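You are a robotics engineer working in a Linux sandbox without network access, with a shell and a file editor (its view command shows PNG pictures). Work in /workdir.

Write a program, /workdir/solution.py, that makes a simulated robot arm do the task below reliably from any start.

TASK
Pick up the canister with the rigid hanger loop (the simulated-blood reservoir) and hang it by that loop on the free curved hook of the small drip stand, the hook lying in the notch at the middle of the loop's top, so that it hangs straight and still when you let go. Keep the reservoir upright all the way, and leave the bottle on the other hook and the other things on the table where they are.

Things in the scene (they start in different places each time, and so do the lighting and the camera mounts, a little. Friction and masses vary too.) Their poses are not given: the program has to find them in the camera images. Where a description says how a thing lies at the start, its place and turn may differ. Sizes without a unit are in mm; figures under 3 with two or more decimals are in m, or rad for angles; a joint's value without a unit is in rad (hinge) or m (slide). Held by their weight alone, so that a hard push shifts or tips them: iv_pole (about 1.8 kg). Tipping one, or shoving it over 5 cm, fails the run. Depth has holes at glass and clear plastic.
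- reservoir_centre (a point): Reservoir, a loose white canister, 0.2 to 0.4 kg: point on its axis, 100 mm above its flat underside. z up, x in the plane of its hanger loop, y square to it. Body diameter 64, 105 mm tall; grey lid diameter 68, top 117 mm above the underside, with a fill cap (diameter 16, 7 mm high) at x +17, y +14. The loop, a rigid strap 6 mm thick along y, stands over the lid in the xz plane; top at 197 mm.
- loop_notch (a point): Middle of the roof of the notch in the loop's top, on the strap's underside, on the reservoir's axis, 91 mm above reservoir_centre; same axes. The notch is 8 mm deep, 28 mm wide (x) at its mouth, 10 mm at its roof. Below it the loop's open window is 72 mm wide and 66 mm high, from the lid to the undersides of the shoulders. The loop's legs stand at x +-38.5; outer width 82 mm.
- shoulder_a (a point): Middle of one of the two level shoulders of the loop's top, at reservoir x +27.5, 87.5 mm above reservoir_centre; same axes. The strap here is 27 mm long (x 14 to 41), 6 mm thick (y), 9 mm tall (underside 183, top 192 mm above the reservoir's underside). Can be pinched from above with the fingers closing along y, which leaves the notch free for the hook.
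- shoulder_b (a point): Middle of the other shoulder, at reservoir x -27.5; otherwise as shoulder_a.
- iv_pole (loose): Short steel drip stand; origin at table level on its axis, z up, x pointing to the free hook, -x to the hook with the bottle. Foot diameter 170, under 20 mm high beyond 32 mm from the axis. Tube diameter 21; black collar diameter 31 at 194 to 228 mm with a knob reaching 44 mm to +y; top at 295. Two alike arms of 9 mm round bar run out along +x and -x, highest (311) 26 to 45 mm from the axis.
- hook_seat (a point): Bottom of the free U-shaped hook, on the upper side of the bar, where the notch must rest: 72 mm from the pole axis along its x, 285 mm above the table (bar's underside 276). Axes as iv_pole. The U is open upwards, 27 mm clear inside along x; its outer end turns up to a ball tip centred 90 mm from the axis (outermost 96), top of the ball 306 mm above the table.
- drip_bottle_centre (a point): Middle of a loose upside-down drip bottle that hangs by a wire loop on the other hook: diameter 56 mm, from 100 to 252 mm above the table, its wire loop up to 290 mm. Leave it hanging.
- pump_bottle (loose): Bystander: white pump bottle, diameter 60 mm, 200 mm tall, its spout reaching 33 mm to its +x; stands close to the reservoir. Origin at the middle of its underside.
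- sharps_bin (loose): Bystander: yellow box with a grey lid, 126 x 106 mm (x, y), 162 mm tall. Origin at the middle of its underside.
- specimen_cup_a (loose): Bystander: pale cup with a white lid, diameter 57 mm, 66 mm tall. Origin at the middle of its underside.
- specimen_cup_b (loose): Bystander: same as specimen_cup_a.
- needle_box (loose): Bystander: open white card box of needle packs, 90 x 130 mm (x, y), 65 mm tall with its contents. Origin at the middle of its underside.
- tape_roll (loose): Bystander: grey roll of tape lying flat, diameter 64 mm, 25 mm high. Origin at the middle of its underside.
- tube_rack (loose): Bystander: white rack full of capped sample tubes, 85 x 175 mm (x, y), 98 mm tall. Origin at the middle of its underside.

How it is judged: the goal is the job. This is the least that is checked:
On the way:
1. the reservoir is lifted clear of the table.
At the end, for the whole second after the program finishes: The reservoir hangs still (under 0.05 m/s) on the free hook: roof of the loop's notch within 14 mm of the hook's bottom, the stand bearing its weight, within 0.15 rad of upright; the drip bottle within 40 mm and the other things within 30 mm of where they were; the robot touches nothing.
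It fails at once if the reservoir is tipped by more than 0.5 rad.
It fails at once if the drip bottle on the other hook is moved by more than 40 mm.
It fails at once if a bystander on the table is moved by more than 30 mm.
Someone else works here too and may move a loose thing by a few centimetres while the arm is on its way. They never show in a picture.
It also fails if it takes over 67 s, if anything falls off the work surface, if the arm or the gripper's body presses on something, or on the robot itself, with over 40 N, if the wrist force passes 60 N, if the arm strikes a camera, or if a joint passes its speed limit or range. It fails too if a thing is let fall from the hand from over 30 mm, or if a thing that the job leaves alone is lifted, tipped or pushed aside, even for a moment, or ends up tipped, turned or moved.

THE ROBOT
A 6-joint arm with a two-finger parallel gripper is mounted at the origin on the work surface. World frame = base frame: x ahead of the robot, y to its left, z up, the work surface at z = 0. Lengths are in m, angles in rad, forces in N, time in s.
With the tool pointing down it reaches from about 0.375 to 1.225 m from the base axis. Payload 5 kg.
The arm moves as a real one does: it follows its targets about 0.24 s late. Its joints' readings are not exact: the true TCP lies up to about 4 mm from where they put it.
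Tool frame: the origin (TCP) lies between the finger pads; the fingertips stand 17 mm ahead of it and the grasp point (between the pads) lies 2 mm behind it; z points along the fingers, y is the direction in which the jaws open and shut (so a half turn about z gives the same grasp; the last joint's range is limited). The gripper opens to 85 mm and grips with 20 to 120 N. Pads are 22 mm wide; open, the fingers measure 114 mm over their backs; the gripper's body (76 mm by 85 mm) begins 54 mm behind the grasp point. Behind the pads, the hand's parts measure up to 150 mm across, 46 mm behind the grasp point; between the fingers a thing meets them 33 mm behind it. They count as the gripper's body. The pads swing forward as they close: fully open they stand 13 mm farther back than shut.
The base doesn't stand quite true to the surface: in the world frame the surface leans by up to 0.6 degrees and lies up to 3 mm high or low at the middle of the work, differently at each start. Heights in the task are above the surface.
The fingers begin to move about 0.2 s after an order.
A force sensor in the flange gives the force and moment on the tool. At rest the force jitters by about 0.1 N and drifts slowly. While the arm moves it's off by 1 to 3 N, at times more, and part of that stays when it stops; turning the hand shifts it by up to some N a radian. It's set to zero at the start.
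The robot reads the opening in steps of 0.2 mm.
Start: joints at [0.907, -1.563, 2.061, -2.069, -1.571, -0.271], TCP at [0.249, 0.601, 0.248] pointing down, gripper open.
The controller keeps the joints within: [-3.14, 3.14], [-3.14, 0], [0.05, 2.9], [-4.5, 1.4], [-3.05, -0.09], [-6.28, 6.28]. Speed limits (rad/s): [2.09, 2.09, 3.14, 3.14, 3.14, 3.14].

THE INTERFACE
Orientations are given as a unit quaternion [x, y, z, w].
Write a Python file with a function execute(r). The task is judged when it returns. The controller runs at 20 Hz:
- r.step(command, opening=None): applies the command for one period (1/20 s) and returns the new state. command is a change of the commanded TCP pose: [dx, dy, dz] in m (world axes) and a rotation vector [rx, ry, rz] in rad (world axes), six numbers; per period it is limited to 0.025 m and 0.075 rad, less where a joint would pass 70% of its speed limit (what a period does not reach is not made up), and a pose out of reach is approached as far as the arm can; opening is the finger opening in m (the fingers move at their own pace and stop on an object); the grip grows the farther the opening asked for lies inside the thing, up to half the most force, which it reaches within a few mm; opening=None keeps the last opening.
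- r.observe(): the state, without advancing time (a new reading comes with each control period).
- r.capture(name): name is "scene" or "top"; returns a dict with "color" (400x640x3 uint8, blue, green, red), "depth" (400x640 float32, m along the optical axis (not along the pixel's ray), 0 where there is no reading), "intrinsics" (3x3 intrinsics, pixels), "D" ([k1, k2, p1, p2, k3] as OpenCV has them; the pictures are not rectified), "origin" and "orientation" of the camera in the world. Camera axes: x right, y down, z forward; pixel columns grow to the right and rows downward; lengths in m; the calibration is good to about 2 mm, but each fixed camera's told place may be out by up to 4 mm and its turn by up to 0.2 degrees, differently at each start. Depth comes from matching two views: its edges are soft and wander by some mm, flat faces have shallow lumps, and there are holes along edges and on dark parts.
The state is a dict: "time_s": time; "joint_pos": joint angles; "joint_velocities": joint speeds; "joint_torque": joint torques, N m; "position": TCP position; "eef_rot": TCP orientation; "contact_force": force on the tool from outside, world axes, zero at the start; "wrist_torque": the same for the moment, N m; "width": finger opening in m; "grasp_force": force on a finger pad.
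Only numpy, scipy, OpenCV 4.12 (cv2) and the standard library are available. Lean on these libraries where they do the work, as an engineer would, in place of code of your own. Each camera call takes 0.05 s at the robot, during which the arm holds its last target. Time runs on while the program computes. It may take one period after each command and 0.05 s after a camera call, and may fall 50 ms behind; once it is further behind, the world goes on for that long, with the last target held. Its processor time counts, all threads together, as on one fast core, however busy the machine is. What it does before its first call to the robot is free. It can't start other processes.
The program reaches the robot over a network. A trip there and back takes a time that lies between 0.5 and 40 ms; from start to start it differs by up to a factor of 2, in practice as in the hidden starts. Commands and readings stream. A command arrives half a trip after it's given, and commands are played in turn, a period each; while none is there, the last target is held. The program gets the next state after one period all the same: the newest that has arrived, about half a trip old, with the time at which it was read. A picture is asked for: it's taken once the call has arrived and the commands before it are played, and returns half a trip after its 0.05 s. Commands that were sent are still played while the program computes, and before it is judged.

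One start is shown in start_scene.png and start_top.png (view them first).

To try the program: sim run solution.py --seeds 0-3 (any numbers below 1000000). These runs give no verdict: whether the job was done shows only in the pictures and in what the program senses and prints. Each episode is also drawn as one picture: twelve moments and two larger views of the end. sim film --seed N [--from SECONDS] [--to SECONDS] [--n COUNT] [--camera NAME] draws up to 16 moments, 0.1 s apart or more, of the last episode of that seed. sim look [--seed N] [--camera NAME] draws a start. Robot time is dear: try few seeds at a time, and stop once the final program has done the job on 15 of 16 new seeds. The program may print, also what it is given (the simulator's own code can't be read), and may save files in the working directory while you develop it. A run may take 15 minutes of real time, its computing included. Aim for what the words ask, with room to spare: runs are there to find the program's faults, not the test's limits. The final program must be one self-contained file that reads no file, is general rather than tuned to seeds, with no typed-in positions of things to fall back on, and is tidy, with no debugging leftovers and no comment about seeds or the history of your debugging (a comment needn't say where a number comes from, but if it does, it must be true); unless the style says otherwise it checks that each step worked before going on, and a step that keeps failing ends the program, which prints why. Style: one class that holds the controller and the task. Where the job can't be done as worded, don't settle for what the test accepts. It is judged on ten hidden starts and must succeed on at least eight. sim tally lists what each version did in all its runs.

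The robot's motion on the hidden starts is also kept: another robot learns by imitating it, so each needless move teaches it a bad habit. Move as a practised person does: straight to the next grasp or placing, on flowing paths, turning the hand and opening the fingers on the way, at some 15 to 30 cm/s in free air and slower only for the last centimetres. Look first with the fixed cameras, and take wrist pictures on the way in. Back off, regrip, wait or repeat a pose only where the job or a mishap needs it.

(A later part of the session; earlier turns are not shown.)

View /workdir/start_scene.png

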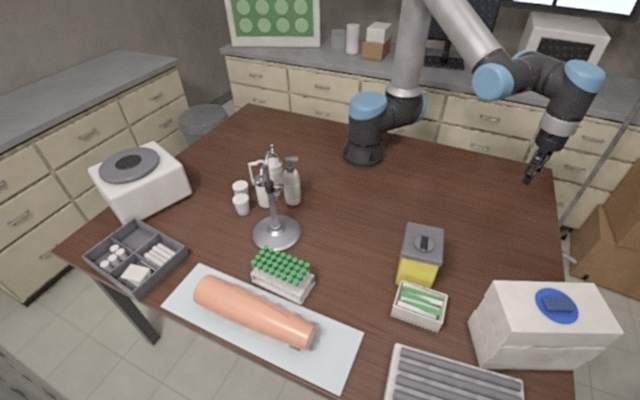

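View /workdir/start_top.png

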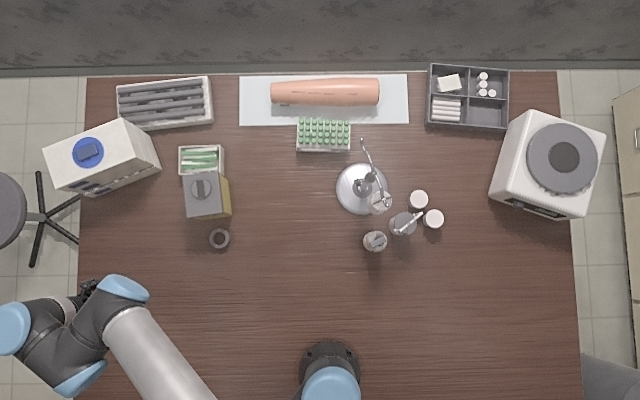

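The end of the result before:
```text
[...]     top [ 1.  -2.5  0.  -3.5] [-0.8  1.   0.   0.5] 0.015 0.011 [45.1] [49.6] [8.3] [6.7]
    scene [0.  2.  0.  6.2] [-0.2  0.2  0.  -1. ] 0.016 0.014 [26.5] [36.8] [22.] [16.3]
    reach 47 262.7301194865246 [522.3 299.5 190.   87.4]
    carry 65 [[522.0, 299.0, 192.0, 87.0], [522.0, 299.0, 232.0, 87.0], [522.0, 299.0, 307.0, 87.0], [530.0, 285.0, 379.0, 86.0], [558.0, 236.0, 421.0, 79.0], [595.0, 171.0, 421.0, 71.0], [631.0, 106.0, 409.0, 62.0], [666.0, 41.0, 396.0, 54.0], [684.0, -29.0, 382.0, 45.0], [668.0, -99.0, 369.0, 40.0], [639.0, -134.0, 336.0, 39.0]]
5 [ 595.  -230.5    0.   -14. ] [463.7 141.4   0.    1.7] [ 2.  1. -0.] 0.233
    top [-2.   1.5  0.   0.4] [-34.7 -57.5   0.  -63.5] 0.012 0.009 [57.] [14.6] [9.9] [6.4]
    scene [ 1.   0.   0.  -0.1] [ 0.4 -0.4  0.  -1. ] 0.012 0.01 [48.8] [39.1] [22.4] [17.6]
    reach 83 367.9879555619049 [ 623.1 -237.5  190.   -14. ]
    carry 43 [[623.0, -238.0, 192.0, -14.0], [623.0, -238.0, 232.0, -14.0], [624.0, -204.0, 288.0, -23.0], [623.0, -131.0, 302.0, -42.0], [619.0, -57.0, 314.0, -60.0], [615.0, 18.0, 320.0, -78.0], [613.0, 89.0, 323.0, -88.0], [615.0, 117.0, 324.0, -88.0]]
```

```bash
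cd /workdir; python3 mkdev.py; sim run dev.py --seeds 0-2; ls pics
```

```text
seed 0: ran (13.35 s, 0.12 s of it while the program computed)
  peaks (forces smoothed over 0.04 s; joint_speed as a share of its limit): {'wrist_N': 4.56, 'joint_speed': 0.42}
  printed:
    0.00-0.23 survey None (array([ 427.5, -264. ,    0. ,   85.4]), array([472.3, -29.1,   0. , -44.6]), array([17.5,  5.5, -0. ]))
    2.93-2.98 reservoir_has_moved False [0. 0. 0. 0.]
    3.68-3.73 reservoir_has_moved False [0. 0. 0. 0.]
    0.00-4.94 grasp None (0.004602, 60.952387154102325, array([-1. ,  0.9,  2. ]))
    Failed to seat the loop on the hook: bumped into something on the way
    5.44-5.49 stand_has_moved False [0. 0. 0. 0.]
    6.84-6.89 stand_has_moved False [0. 0. 0. 0.]
    7.89-7.94 stand_has_moved False [0. 0. 0. 0.]
    7.89-7.94 sight_loop None (array([0.5, 0.5, 0. , 0. ]), array([2.5, 0.3, 0. ]), array([ 2.2, -0.3, -3.4]))
    9.34-10.49 lower_onto None (array([-0. , -0. ,  0.1, -0. ]), array([ 3.1, -1.8, -0.7]))
    10.49-11.54 let_go None [ 2.1 -1.1 -0.5]
    The reservoir hangs on the hook.
    11.54-12.05 check_hanging None 
    saved 1.16972
seed 1: ran (11.46 s, 0.14 s of it while the program computed)
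  peaks (forces smoothed over 0.04 s; joint_speed as a share of its limit): {'wrist_N': 5.41, 'joint_speed': 0.28}
  printed:
    0.00-0.24 survey None (array([529.5, 365.5,   0. ,  70. ]), array([596.7,  85.5,   0. ,  88.7]), array([-3.5,  5.5, -0. ]))
    1.04-1.10 reservoir_has_moved False [0. 0. 0. 0.]
    1.90-1.95 reservoir_has_moved False [0. 0. 0. 0.]
    0.00-3.15 grasp None (0.004248, 61.299832463264465, array([-0.1, -0.8, -2.5]))
    4.60-4.65 stand_has_moved False [0. 0. 0. 0.]
    5.95-6.01 stand_has_moved False [0. 0. 0. 0.]
    5.95-6.01 sight_loop None (array([0., 0., 0., 0.]), array([-5.6,  5.9,  0. ]), array([-4.6,  0.4, -4.1]))
    7.46-8.61 lower_onto None (array([ 0. , -0.1,  0.2, -0. ]), array([-3.7, -0.7,  1.8]))
    8.61-9.66 let_go None [-3.7 -0.5  0.4]
    The reservoir hangs on the hook.
    9.66-10.16 check_hanging None 
    saved 1.17828
seed 2: ran (14.32 s, 0.11 s of it while the program computed)
  peaks (forces smoothed over 0.04 s; joint_speed as a share of its limit): {'wrist_N': 4.56, 'joint_speed': 0.38}
  printed:
    0.00-0.21 survey None (array([ 443.5, -263. ,    0. ,   44.9]), array([417.2, 134.8,   0. ,  17.5]), array([ 5. , -2.5, -0. ]))
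    2.91-2.96 reservoir_has_moved False [0. 0. 0. 0.]
    3.66-3.72 reservoir_has_moved False [0. 0. 0. 0.]
    0.00-4.92 grasp None (0.004248, 61.47515147924423, array([ 0.6, -1. ,  4.1]))
    Failed to seat the loop on the hook: bumped into something on the way
    5.37-5.42 stand_has_moved False [0. 0. 0. 0.]
    7.87-7.92 stand_has_moved False [0. 0. 0. 0.]
    8.82-8.87 stand_has_moved False [0. 0. 0. 0.]
    8.82-8.87 sight_loop None (array([ 0.5, -2. ,  0. ,  0. ]), array([-2.1, -5.1,  0. ]), array([ 0.7,  0.2, -3.6]))
    10.32-11.47 lower_onto None (array([-0.1,  0. , -0.1,  0. ]), array([ 1.3,  0.8, -1.3]))
    11.47-12.52 let_go None [ 0.9 -0.4 -0.2]
    The reservoir hangs on the hook.
    12.52-13.03 check_hanging None 
    saved 1.18802
seed 0 drawn, picture: /workdir/pics/film_9_0.png
seed 1 drawn, picture: /workdir/pics/film_9_1.png
seed 2 drawn, picture: /workdir/pics/film_9_2.png
3 run
all_scene.png
all_top.png
f0.png
f1.png
film_9_0.png
film_9_1.png
film_9_2.png
res.png
z_scene.png
z_top.png
```

View /workdir/pics/film_9_1.png

```bash
cd /workdir; cat > tr.py <<'E'
import pickle,sys,numpy as np
np.set_printoptions(precision=1,suppress=True,linewidth=200)
d=pickle.load(open('data/r_%s.pkl'%sys.argv[1],'rb'))
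p=d['log'][0][2]['position'].copy()
for c,o,s in d['log']:
    p+=c[:3]
    if any(float(a)<=s['time_s']<=float(b) for a,b in zip(sys.argv[2::2],sys.argv[3::2])):
        print('%.2f'%s['time_s'],p*1e3,s['position']*1e3,'F',s['contact_force'],'M',s['wrist_torque']*100,'w %.1f g %.0f'%(s['width']*1e3,s['grasp_force']))
E
python3 tr.py 1.18802 3.6 5.9 10.0 12.6; echo; python3 tr.py 1.17828 2.2 3.9 7.9 9.7
```

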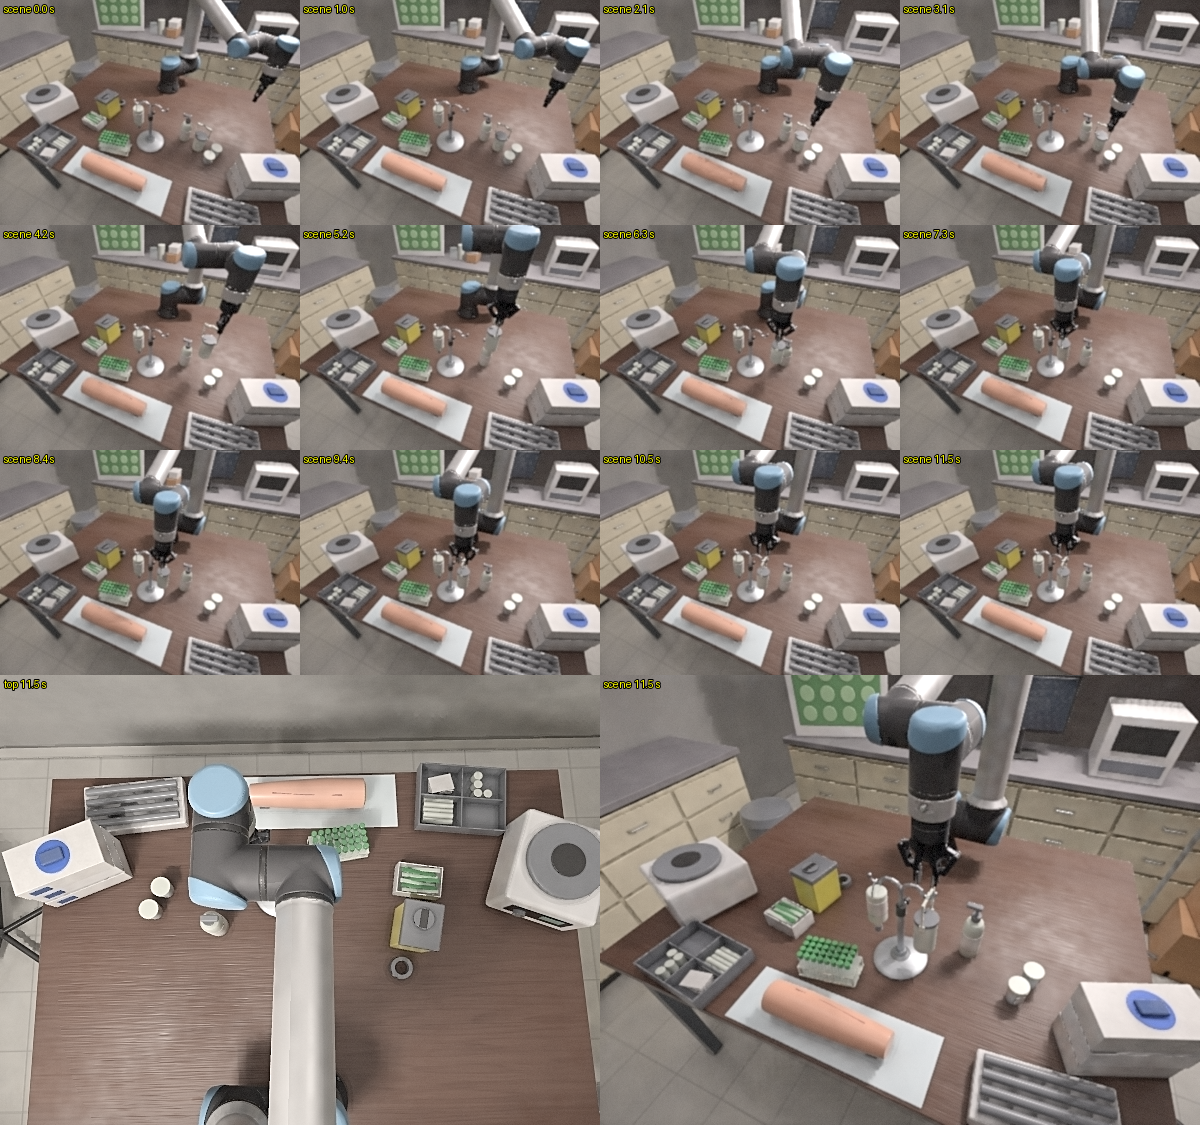

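```text
3.61 [ 461.5 -239.3  248.8] [ 453.1 -202.   275.7] F [-0.6 -1.3  0.5] M [-9.3 -0.9 -1.5] w 44.1 g 0
3.66 [ 462.1 -241.7  241.4] [ 455.4 -211.3  270.5] F [-0.7 -1.8 -0.1] M [-10.6  -1.4  -2.5] w 44.1 g 0
3.77 [ 462.5 -243.   234.3] [ 458.9 -226.6  257.8] F [-0.8 -0.6 -0.2] M [-12.5  -1.6   0.8] w 44.1 g 0
3.82 [ 462.7 -243.6  228. ] [ 460.  -231.3  252.6] F [-0.6 -0.6  0.8] M [-8.8 -1.2 -1.5] w 44.1 g 0
3.87 [ 462.8 -244.   222.4] [ 460.8 -234.9  247.5] F [-0.2 -1.3  1. ] M [-7.1 -0.1 -1.2] w 44.1 g 0
3.92 [ 462.9 -244.2  217.5] [ 461.5 -237.7  242.1] F [-0.4 -0.5  0.8] M [-7.8 -1.4 -0.1] w 44.1 g 0
3.97 [ 463.  -244.2  213. ] [ 461.9 -239.7  236.7] F [ 0.1 -0.8  0.1] M [-5.5  1.8 -0.2] w 44.1 g 0
4.02 [ 463.  -244.3  208.5] [ 462.3 -241.1  231.3] F [-0.2 -0.9 -0.8] M [-4.3  0.6 -2.6] w 44.1 g 0
4.07 [ 463.  -244.3  204. ] [ 462.5 -242.1  226.1] F [ 0.9 -0.9 -0.1] M [-5.   0.  -1.1] w 44.1 g 0
4.12 [ 463.1 -244.3  199.5] [ 462.7 -242.9  221.1] F [-0.8 -1.2  0.9] M [-3.7 -0.8 -3.1] w 44.1 g 0
4.17 [ 463.1 -244.3  195. ] [ 462.9 -243.4  216.3] F [-1.9 -0.4  0.4] M [-2.4  0.6 -0. ] w 44.1 g 0
4.22 [ 463.1 -244.2  191. ] [ 463.  -243.7  211.5] F [-0.  -0.3  0.2] M [-1.8  1.8  1. ] w 44.1 g 0
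4.27 [ 463.1 -244.2  188.6] [ 463.  -243.9  206.9] F [ 0.7 -0.7 -0.1] M [-2.4  1.9 -0.7] w 44.1 g 0
4.32 [ 463.1 -244.2  187.4] [ 463.1 -244.1  202.5] F [ 0.  -0.4  0.2] M [-2.3  0.1 -1.2] w 44.1 g 0
4.37 [ 463.1 -244.2  187.4] [ 463.1 -244.1  198.6] F [-0.5 -0.7  0.1] M [-1.9  1.7 -0.5] w 44.1 g 0
4.42 [ 463.1 -244.2  187.4] [ 463.1 -244.1  195.4] F [-0.4 -0.8  0.1] M [-3.1  1.7 -1.1] w 44.1 g 0
4.47 [ 463.1 -244.2  187.4] [ 463.1 -244.1  193. ] F [-0.4  0.  -0. ] M [-1.9  1.3 -0.2] w 44.1 g 0
4.62 [ 463.1 -244.2  187.4] [ 463.1 -244.2  189.2] F [ 0.1 -0.7  0.7] M [ 0.   1.8 -0.5] w 44.1 g 0
4.67 [ 463.1 -244.2  187.4] [ 463.1 -244.2  188.6] F [-0.  -0.6  0.4] M [-0.1 -0.3 -1.8] w 38.1 g 0
4.72 [ 463.1 -244.2  187.4] [ 463.1 -244.2  188.2] F [ 0.3 -0.9  0.6] M [-2.3  0.7 -1.3] w 30.8 g 0
4.77 [ 463.1 -244.2  187.4] [ 463.1 -244.2  187.9] F [ 0.1 -0.4  0.3] M [-0.3  0.3 -0.7] w 23.2 g 0
4.82 [ 463.1 -244.2  187.4] [ 463.1 -244.2  187.8] F [ 0.3 -0.5  0.2] M [-0.1  0.9 -1. ] w 15.8 g 0
4.87 [ 463.1 -244.2  187.4] [ 463.1 -244.2  187.7] F [ 0.2 -0.7  0.3] M [-2.1 -0.1 -0.3] w 8.1 g 0
4.92 [ 463.1 -244.2  187.4] [ 463.2 -244.3  187.7] F [ 0.6 -1.   4.1] M [-9.2 -7.4  3.4] w 4.2 g 61
4.97 [ 463.1 -244.2  189.1] [ 463.2 -244.4  187.7] F [-0.1 -1.   3.4] M [-4.9 12.4  1.8] w 4.2 g 61
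5.02 [ 463.1 -244.3  192.1] [ 463.2 -244.3  187.8] F [-0.3 -0.9 -0.5] M [-18.    7.6   0.6] w 4.2 g 61
5.07 [ 463.1 -244.3  196.6] [ 463.  -244.2  188. ] F [-0.6 -1.1 -3.6] M [-2.6 -1.1 -0.6] w 4.2 g 60
5.12 [ 463.  -244.2  188. ] [ 462.9 -244.   188.9] F [-0.2 -0.7 -4.3] M [ 24.1 -13.2  -0.4] w 4.2 g 60
5.17 [ 463.  -244.2  188. ] [ 463.  -244.1  190. ] F [-0.3 -1.1 -2.7] M [ 0.8 -3.1  0.4] w 4.2 g 60
5.22 [ 463.  -244.2  188. ] [ 463.  -244.2  190.1] F [-0.6 -0.9 -3.3] M [ 4.6 -4.2  0. ] w 4.2 g 60
5.27 [ 463.  -244.2  188. ] [ 463.  -244.1  189.6] F [ 0.1 -0.7 -3.6] M [ 12.5 -12.9  -1.9] w 4.2 g 60
5.32 [ 463.  -244.2  188. ] [ 462.9 -244.   189.1] F [-0.1 -0.5 -3.8] M [ 5.3 -2.9 -2.6] w 4.2 g 60
5.37 [ 463.  -244.2  188. ] [ 462.9 -244.   188.8] F [-0.6 -0.3 -3.5] M [ 10.  -10.1  -0.3] w 4.2 g 60
5.47 [ 463.  -244.2  189.8] [ 462.9 -244.   188.2] F [-0.2 -0.  -1.6] M [ 21.2 -15.3  -3.6] w 4.2 g 60
5.52 [ 463.  -244.2  192.7] [ 462.9 -244.   188.2] F [-0.7 -0.6 -2.9] M [ 1.2 -8.7  0.4] w 4.2 g 60
5.57 [ 463.  -244.2  197.2] [ 462.8 -243.9  188.6] F [-0.5 -0.3 -3.7] M [ 10.3 -10.   -0.3] w 4.2 g 60
5.62 [ 463.  -244.3  203.2] [ 462.8 -243.9  189.6] F [-0.5 -0.7 -3.9] M [ 6.8 -7.8 -1.3] w 4.2 g 60
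5.67 [ 462.9 -244.4  210.7] [ 462.8 -243.9  191.6] F [-0.1 -1.  -4.9] M [ 7.5 -6.4 -1.8] w 4.2 g 60
5.72 [ 462.9 -244.4  219.7] [ 462.8 -243.9  194.6] F [ 0.2 -1.  -4.4] M [10.4 -9.4 -1.7] w 4.2 g 60
5.77 [ 462.8 -244.5  230.1] [ 462.8 -244.   198.8] F [-0.1 -1.4 -4. ] M [ 9.3 -6.  -1.2] w 4.2 g 60
5.82 [ 462.8 -244.6  242.1] [ 462.8 -244.1  204.3] F [-0.1 -0.7 -5.4] M [ 8.  -9.  -1.3] w 4.2 g 60
5.87 [ 462.7 -244.8  254.6] [ 462.8 -244.3  211.1] F [-0.7 -2.1 -4.8] M [ 8.6 -6.6 -1.3] w 4.2 g 60
10.02 [470.7 179.8 306.4] [473.4 180.7 316.5] F [-0.4  0.9 -2.9] M [ 7.8 11.  -0.2] w 4.2 g 60
10.07 [470.7 179.9 303.9] [472.5 180.4 314.3] F [ 0.1  0.4 -2.9] M [ 7.4 10.4  0.5] w 4.2 g 60
10.12 [470.7 179.9 301.4] [471.8 180.2 312. ] F [ 0.6  0.1 -3.9] M [ 9.2  9.6 -0.7] w 4.2 g 60
10.17 [470.7 179.9 298.9] [471.4 180.1 309.7] F [ 0.3  0.5 -3.1] M [ 9.9  8.5 -0.1] w 4.2 g 60
10.22 [470.7 179.9 296.4] [471.1 180.  307.3] F [ 0.2  0.5 -3. ] M [9.6 7.1 0.4] w 4.2 g 60
10.27 [470.7 179.9 294.3] [470.9 180.  304.8] F [ 0.4  0.2 -3.6] M [8.6 7.4 1.8] w 4.2 g 60
10.32 [470.7 180.  293.2] [470.8 180.  302.4] F [ 0.6  0.5 -4. ] M [11.8  6.8  1.7] w 4.2 g 60
10.37 [470.7 180.  292.6] [470.7 180.  300.1] F [-0.   0.2 -3.3] M [ 7.9  4.8 -1.8] w 4.2 g 60
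10.42 [470.7 180.  292. ] [470.6 180.  298. ] F [-0.1  0.6 -3.3] M [11.1  7.3  1.7] w 4.2 g 60
10.47 [470.7 180.  291.4] [470.5 180.  296.4] F [-0.3  0.6 -3.8] M [8.9 6.1 0.3] w 4.2 g 60
10.52 [470.7 180.  290.8] [470.5 180.  295. ] F [ 0.1  0.8 -3.6] M [10.6  5.3 -0.4] w 4.2 g 60
10.57 [470.7 180.  290.2] [470.5 180.  293.8] F [ 0.1  0.5 -3.7] M [10.3  4.5 -0.1] w 4.2 g 60
10.62 [470.7 180.  289.6] [470.5 180.  292.8] F [ 0.3  0.6 -3.5] M [9.7 3.5 2.1] w 4.2 g 60
10.67 [470.7 180.  289. ] [470.5 180.  292. ] F [ 0.7  1.1 -3.5] M [9.8 4.6 2. ] w 4.2 g 60
10.72 [470.7 180.  288.4] [470.5 180.  291.2] F [ 0.9  1.4 -3.4] M [9.3 4.8 0.9] w 4.2 g 60
10.77 [470.7 180.  287.8] [470.5 180.  290.5] F [ 0.5  0.5 -3.3] M [10.   5.6  1. ] w 4.2 g 60
10.82 [470.7 180.  287.2] [470.5 180.  289.8] F [ 0.4  0.2 -3.2] M [10.1  5.6  1. ] w 4.2 g 60
10.87 [470.7 180.  286.6] [470.5 180.  289.1] F [-0.   0.4 -3.5] M [ 8.9  4.2 -0.1] w 4.2 g 60
10.92 [470.7 180.  286. ] [470.5 180.  288.5] F [ 0.2  0.2 -3.1] M [ 8.5  4.3 -0.1] w 4.2 g 60
10.97 [470.7 180.  285.4] [470.5 180.  287.9] F [ 0.2  0.6 -3.3] M [9.9 4.5 1.7] w 4.2 g 60
11.02 [470.7 180.  284.8] [470.5 180.  287.3] F [ 0.1  0.1 -3.1] M [11.2  5.4  0.5] w 4.2 g 60
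11.07 [470.7 180.  284.2] [470.5 180.  286.7] F [ 0.   0.2 -3.1] M [9.3 6.7 0.7] w 4.2 g 60
11.12 [470.7 180.  283.6] [470.5 180.  286. ] F [-0.1  0.8 -2.9] M [11.1  4.9  1.6] w 4.2 g 60
11.17 [470.8 180.  283. ] [470.5 180.  285.5] F [ 0.4  1.  -1.7] M [11.6 -4.5  3.4] w 4.2 g 60
11.22 [470.5 180.  285.5] [470.6 180.  285. ] F [0.9 1.3 0.1] M [  6.3 -21.4   3.5] w 4.2 g 61
11.27 [470.5 180.  285.5] [470.7 180.  284.7] F [1.4 0.9 0.6] M [  6.4 -30.7   4.7] w 4.2 g 61
11.32 [470.5 180.  285.5] [470.7 180.  284.8] F [1.3 1.2 0.7] M [ 12.7 -31.1   3.5] w 4.2 g 61
11.37 [470.5 180.  285.5] [470.7 180.1 284.9] F [ 1.6  0.9 -0.2] M [ 14.8 -33.2   6.4] w 4.2 g 61
11.42 [470.5 180.  285.5] [470.7 180.1 285. ] F [ 1.9  1.2 -0.8] M [ 16.3 -40.2   5.3] w 4.2 g 61
11.47 [470.5 180.  285.5] [470.6 180.1 285.1] F [ 1.3  0.8 -1.3] M [ 14.2 -32.7   6.1] w 4.2 g 61
11.52 [470.5 180.  285.5] [470.6 180.1 285.2] F [ 1.4  0.8 -1.4] M [ 12.9 -27.7   4.7] w 4.2 g 61
11.57 [470.5 180.  285.5] [470.5 180.1 285.2] F [ 0.9  0.6 -1.7] M [ 13.  -27.8   4.5] w 4.2 g 61
11.62 [470.5 180.  285.5] [470.5 180.1 285.3] F [ 1.2  1.  -1.7] M [ 13.5 -25.5   3. ] w 4.2 g 61
11.67 [470.5 180.  285.5] [470.5 180.1 285.3] F [ 1.   0.7 -1.6] M [ 11.7 -23.8   3.7] w 4.2 g 61
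11.72 [470.5 180.  285.5] [470.5 180.  285.3] F [0.4 0.4 0.6] M [-3.  -0.5  0. ] w 10.3 g 0
11.77 [470.5 180.  285.5] [470.5 180.  285.4] F [0.1 0.7 0.6] M [-2.3  0.5 -0.9] w 17.5 g 0
11.82 [470.5 180.  285.5] [470.5 180.  285.4] F [0.3 0.4 0.7] M [-1.9  1.7  2.3] w 25.1 g 0
11.87 [470.5 180.  287.2] [470.5 180.  285.5] F [0.6 0.7 0.5] M [-0.7 -0.4 -0.7] w 29.7 g 0
11.92 [470.5 180.  290.1] [470.5 180.  285.6] F [0.1 0.6 0.6] M [-1.3  0.7  0.7] w 29.9 g 0
11.97 [470.5 180.  294.6] [470.5 180.  286. ] F [0.4 0.7 0.3] M [-0.8  0.5  0.6] w 29.9 g 0
12.02 [470.5 179.9 300.5] [470.5 180.  287.2] F [ 0.3  0.5 -0.6] M [-1.6 -0.2  1.1] w 29.9 g 0
12.07 [470.4 179.8 308. ] [470.4 180.  289.2] F [ 0.6  0.5 -1.1] M [-2.   3.7  1.2] w 29.9 g 0
12.12 [470.4 179.8 317. ] [470.4 179.9 292.2] F [ 0.3  0.8 -2. ] M [-2.9  2.7  0.9] w 29.9 g 0
12.17 [470.3 179.7 327. ] [470.4 179.9 296.4] F [ 0.7  1.3 -2. ] M [-0.8  2.6  0.8] w 29.9 g 0
12.22 [470.3 179.6 336.8] [470.5 179.9 301.9] F [ 1.1  0.3 -0.6] M [-1.3  1.3  0.5] w 29.9 g 0
12.27 [470.2 179.5 345.3] [470.5 179.8 308.6] F [ 0.9 -0.3 -0.6] M [-1.6  2.7  0.8] w 29.9 g 0
12.32 [470.2 179.4 352.3] [470.6 179.8 316.1] F [ 0.3  0.4 -0.4] M [-1.8  3.1  1.8] w 29.9 g 0
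12.37 [470.2 179.4 357.9] [470.7 179.7 324. ] F [-0.4  1.5 -0.5] M [-1.3  2.2 -0.2] w 29.9 g 0
12.42 [470.2 179.4 361.9] [470.8 179.6 331.7] F [0.1 0.7 0.2] M [-3.6  2.1 -0.6] w 29.9 g 0
12.47 [470.2 179.3 364.3] [470.8 179.6 339. ] F [ 0.  -0.3 -0. ] M [-2.4 -0.   1. ] w 29.9 g 0
12.52 [470.2 179.3 365.5] [470.8 179.5 345.4] F [ 0.9 -0.4 -0.2] M [-1.1  1.7 -0.2] w 29.9 g 0

2.20 [540.6 392.5 212.8] [537.1 395.4 234.4] F [ 1.2  0.4 -0.5] M [-2.8 -5.2  0.6] w 44.1 g 0
2.25 [540.6 392.5 208.3] [538.2 394.5 229.7] F [ 1.4  0.9 -0. ] M [-2.  -2.7  1.5] w 44.1 g 0
2.30 [540.6 392.5 203.8] [539.  393.9 224.9] F [0.9 0.8 0.3] M [-1.2 -3.3  0.9] w 44.1 g 0
2.35 [540.6 392.4 199.3] [539.6 393.5 220.3] F [0.8 0.6 0.3] M [-0.6 -3.1 -0.8] w 44.1 g 0
2.40 [540.6 392.4 195.1] [539.9 393.2 215.6] F [0.5 0.2 0.9] M [-2.2 -2.4  0. ] w 44.1 g 0
2.45 [540.6 392.4 192.3] [540.2 392.9 211.1] F [0.4 0.  0.2] M [ 1.3 -3.4 -0.3] w 44.1 g 0
2.50 [540.6 392.4 190.7] [540.4 392.8 206.7] F [ 0.4  0.8 -0.1] M [ 0.9 -1.  -0.5] w 44.1 g 0
2.55 [540.6 392.4 190.7] [540.4 392.7 202.6] F [ 0.4  0.6 -0.3] M [ 1.8 -2.6  0.8] w 44.1 g 0
2.60 [540.6 392.4 190.7] [540.4 392.6 199.3] F [ 0.1  0.8 -0.5] M [ 1.3 -1.5 -0.7] w 44.1 g 0
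2.65 [540.6 392.4 190.7] [540.4 392.5 196.7] F [0.3 0.6 0.4] M [ 0.3  0.  -0.6] w 44.1 g 0
2.70 [540.6 392.4 190.7] [540.5 392.5 194.8] F [0.1 0.4 0.2] M [ 0.7 -1.9  0.7] w 44.1 g 0
2.85 [540.6 392.4 190.7] [540.5 392.4 192. ] F [0.4 0.6 0.3] M [ 1.1 -0.8  0.7] w 44.1 g 0
2.90 [540.6 392.4 190.7] [540.5 392.4 191.5] F [-0.1  0.6 -0.1] M [ 1.1 -1.8  1.4] w 38.1 g 0
2.95 [540.6 392.4 190.7] [540.5 392.4 191.3] F [-0.2  0.5 -0. ] M [ 0.5 -1.2  0.3] w 30.8 g 0
3.00 [540.6 392.4 190.7] [540.5 392.4 191.1] F [-0.5  0.4  0.3] M [ 1.2 -1.9  0.7] w 23.2 g 0
3.05 [540.6 392.4 190.7] [540.5 392.4 190.9] F [0.8 0.2 0.4] M [ -8.6 -29.    0.7] w 15.8 g 1
3.10 [540.6 392.4 190.7] [540.6 392.4 190.9] F [0.4 0.5 1.1] M [ -0.1 -20.    1. ] w 8.1 g 0
3.15 [540.6 392.4 190.7] [540.7 392.5 191. ] F [-0.1 -0.8 -2.5] M [-53.2  21.   -0.5] w 4.2 g 61
3.20 [540.6 392.4 192.4] [540.6 392.5 190.8] F [0.4 1.4 0.7] M [23.4  6.4 -1.6] w 4.2 g 62
3.25 [540.6 392.4 195.4] [540.5 392.5 190.8] F [ 0.5  0.7 -1.8] M [ 1.9  8.7 -0.3] w 4.2 g 62
3.30 [540.6 392.4 199.9] [540.3 392.4 191.1] F [-0.5 -0.2 -3.7] M [ 2.   4.8 -1.3] w 4.2 g 61
3.35 [540.7 392.4 205.8] [540.3 392.3 192.1] F [-0.1  0.2 -4.5] M [ 25.  -15.    1.4] w 4.2 g 61
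3.40 [540.7 392.4 213.3] [540.2 392.3 194.1] F [ 0.1 -0.1 -4. ] M [ 3.1 -2.2  0.9] w 4.2 g 61
3.45 [540.8 392.4 222.3] [540.2 392.3 197.1] F [ 0.1  0.8 -4.4] M [13.8 -4.8 -0.4] w 4.2 g 61
3.50 [540.8 392.4 232.8] [540.3 392.3 201.3] F [ 0.4  0.9 -5.9] M [14.8 -4.2 -0.2] w 4.2 g 61
3.55 [540.9 392.4 244.8] [540.4 392.3 206.8] F [ 0.4  0.9 -5.6] M [ 8.  -1.5 -0.1] w 4.2 g 61
3.60 [541.  392.3 257.3] [540.5 392.3 213.7] F [ 0.5  0.1 -6.3] M [13.4 -4.4 -0.9] w 4.2 g 61
3.65 [541.  392.3 269.8] [540.7 392.4 221.9] F [-0.   0.5 -5.9] M [12.2 -3.4  0. ] w 4.2 g 61
3.70 [541.1 392.3 282.3] [540.9 392.4 231.3] F [ 0.1  0.  -5.9] M [ 8.4 -3.8 -1.7] w 4.2 g 61
3.75 [541.2 392.3 294.8] [541.1 392.5 241.6] F [ 1.7  0.7 -5. ] M [11.2 -4.9 -0.3] w 4.2 g 61
3.80 [541.3 392.3 307.3] [541.3 392.5 252.6] F [ 1.1  0.5 -4.6] M [10.6 -4.8 -0.3] w 4.2 g 61
3.85 [541.3 392.2 319.8] [541.5 392.5 264. ] F [ 0.9  0.8 -4.9] M [10.5 -4.5 -0. ] w 4.2 g 61
3.90 [541.4 392.2 332.3] [541.7 392.6 275.8] F [-0.7  0.5 -4.6] M [11.2 -3.3  0. ] w 4.2 g 61
7.91 [634.5 150.4 286.3] [634.3 150.4 289. ] F [-3.8 -0.2 -3.4] M [  0.  -11.4  -3.7] w 4.2 g 61
7.96 [634.5 150.4 285.7] [634.3 150.4 288.3] F [-3.5 -0.3 -3.3] M [ -1.3 -11.5  -3.7] w 4.2 g 61
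8.01 [634.5 150.4 285.1] [634.3 150.4 287.6] F [-3.7 -0.  -3. ] M [ -2.1 -12.2  -2.5] w 4.2 g 61
8.06 [634.5 150.4 284.5] [634.3 150.4 287. ] F [-4.3  0.4 -2.9] M [-0.8 -9.7 -1.6] w 4.2 g 61
8.11 [634.5 150.4 283.9] [634.3 150.4 286.4] F [-3.8 -0.  -3.1] M [ -1.3 -11.4  -2.3] w 4.2 g 61
8.16 [634.5 150.4 283.3] [634.3 150.4 285.8] F [-3.3  0.4 -3.2] M [ -1.  -11.6  -0.5] w 4.2 g 61
8.21 [634.5 150.4 282.7] [634.3 150.4 285.2] F [-3.9  0.5 -3.4] M [  0.3 -11.1  -1.7] w 4.2 g 61
8.26 [634.5 150.4 282.1] [634.3 150.4 284.6] F [-4.2 -0.3 -2.1] M [-8.  -8.7  1. ] w 4.2 g 61
8.31 [634.5 150.4 281.5] [634.4 150.4 284.1] F [-5.  -0.5  1.2] M [-17.3  22.1   2.7] w 4.2 g 62
8.36 [634.4 150.4 284.1] [634.5 150.4 283.7] F [-5.8 -1.4  4.4] M [-25.2  64.2   0.8] w 4.2 g 62
8.41 [634.4 150.4 284.1] [634.6 150.4 283.5] F [-6.3 -0.9  5.8] M [-27.2  79.    2.1] w 4.2 g 62
8.46 [634.4 150.4 284.1] [634.6 150.4 283.6] F [-5.9 -1.   5.2] M [-25.7  60.3   1.4] w 4.2 g 62
8.51 [634.4 150.4 284.1] [634.6 150.4 283.7] F [-5.  -1.1  3.9] M [-23.7  33.7   0.8] w 4.2 g 62
8.56 [634.4 150.4 284.1] [634.6 150.4 283.8] F [-4.3 -1.1  2.4] M [-22.6   8.9   0.3] w 4.2 g 62
8.61 [634.4 150.4 284.1] [634.5 150.4 283.9] F [-3.7 -0.7  1.8] M [-21.2  -9.    0.6] w 4.2 g 62
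8.66 [634.4 150.4 284.1] [634.5 150.3 284. ] F [-3.6 -0.9  1. ] M [-23.  -16.7   1.1] w 4.2 g 62
8.71 [634.4 150.4 284.1] [634.5 150.3 284. ] F [-3.4 -1.1  0.7] M [-25.3 -21.1   0.6] w 4.2 g 62
8.76 [634.4 150.4 284.1] [634.5 150.3 284. ] F [-3.3 -0.8  0.7] M [-26.6 -23.    0.7] w 4.2 g 62
8.81 [634.4 150.4 284.1] [634.5 150.3 284.1] F [-3.2 -0.6  0.4] M [-25.8 -24.7   1.2] w 4.2 g 62
8.86 [634.4 150.4 284.1] [634.4 150.4 284. ] F [-4.5 -0.1  0.4] M [-1.1  2.6 -1.2] w 10.1 g 0
8.91 [634.4 150.4 284.1] [634.4 150.4 284. ] F [-4.4 -0.1  0.5] M [ 1.3  2.1 -1.4] w 17.5 g 0
8.96 [634.4 150.4 284.1] [634.4 150.4 284. ] F [-4.5  0.1  0.5] M [-0.5  1.7 -2.4] w 25.0 g 0
9.01 [634.4 150.4 285.8] [634.4 150.4 284.1] F [-4.4 -0.   0.5] M [-0.9  0.6 -2.2] w 29.7 g 0
9.06 [634.4 150.4 288.7] [634.4 150.4 284.2] F [-4.2 -0.   0.2] M [-0.  -0.1 -4. ] w 29.9 g 0
9.11 [634.4 150.4 293.2] [634.3 150.4 284.6] F [-4.2 -0.6  0. ] M [-0.6  1.3 -4.7] w 29.9 g 0
9.16 [634.5 150.4 299.1] [634.3 150.4 285.7] F [-3.9 -0.3  0.2] M [-0.7  1.5 -3.1] w 29.9 g 0
9.21 [634.5 150.4 306.6] [634.3 150.4 287.7] F [-4.   0.1 -0.1] M [-1.3  0.8 -0.6] w 29.9 g 0
9.26 [634.6 150.3 315.6] [634.3 150.4 290.7] F [-4.   0.6 -0.8] M [ 0.5  2.  -2. ] w 29.9 g 0
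9.31 [634.6 150.3 325.6] [634.4 150.4 295. ] F [-3.8  0.5 -1.3] M [0.5 0.7 1.3] w 29.9 g 0
9.36 [634.7 150.3 335.4] [634.5 150.4 300.5] F [-4.2 -0.8 -1.1] M [ 0.3  0.7 -3.2] w 29.9 g 0
9.41 [634.8 150.3 343.9] [634.6 150.4 307.1] F [-4.   0.6 -1.6] M [ 0.   2.7 -2.6] w 29.9 g 0
9.46 [634.8 150.3 350.9] [634.8 150.3 314.6] F [-4.   0.7 -1.4] M [ 0.1  1.1 -2.5] w 29.9 g 0
9.51 [634.8 150.3 356.5] [634.9 150.3 322.5] F [-4.3  0.3 -0.3] M [-0.   1.1 -2.2] w 29.9 g 0
9.56 [634.9 150.3 360.5] [635.1 150.3 330.3] F [-3.4  0.5  0.4] M [-0.2  0.3 -3. ] w 29.9 g 0
9.61 [634.9 150.3 362.9] [635.2 150.3 337.6] F [-4.4  0.2  0.5] M [-0.3  0.1 -1.5] w 29.9 g 0
9.66 [634.9 150.3 364.1] [635.2 150.3 344.1] F [-3.7 -0.5  0.4] M [ 0.6  2.4 -1. ] w 29.9 g 0
```

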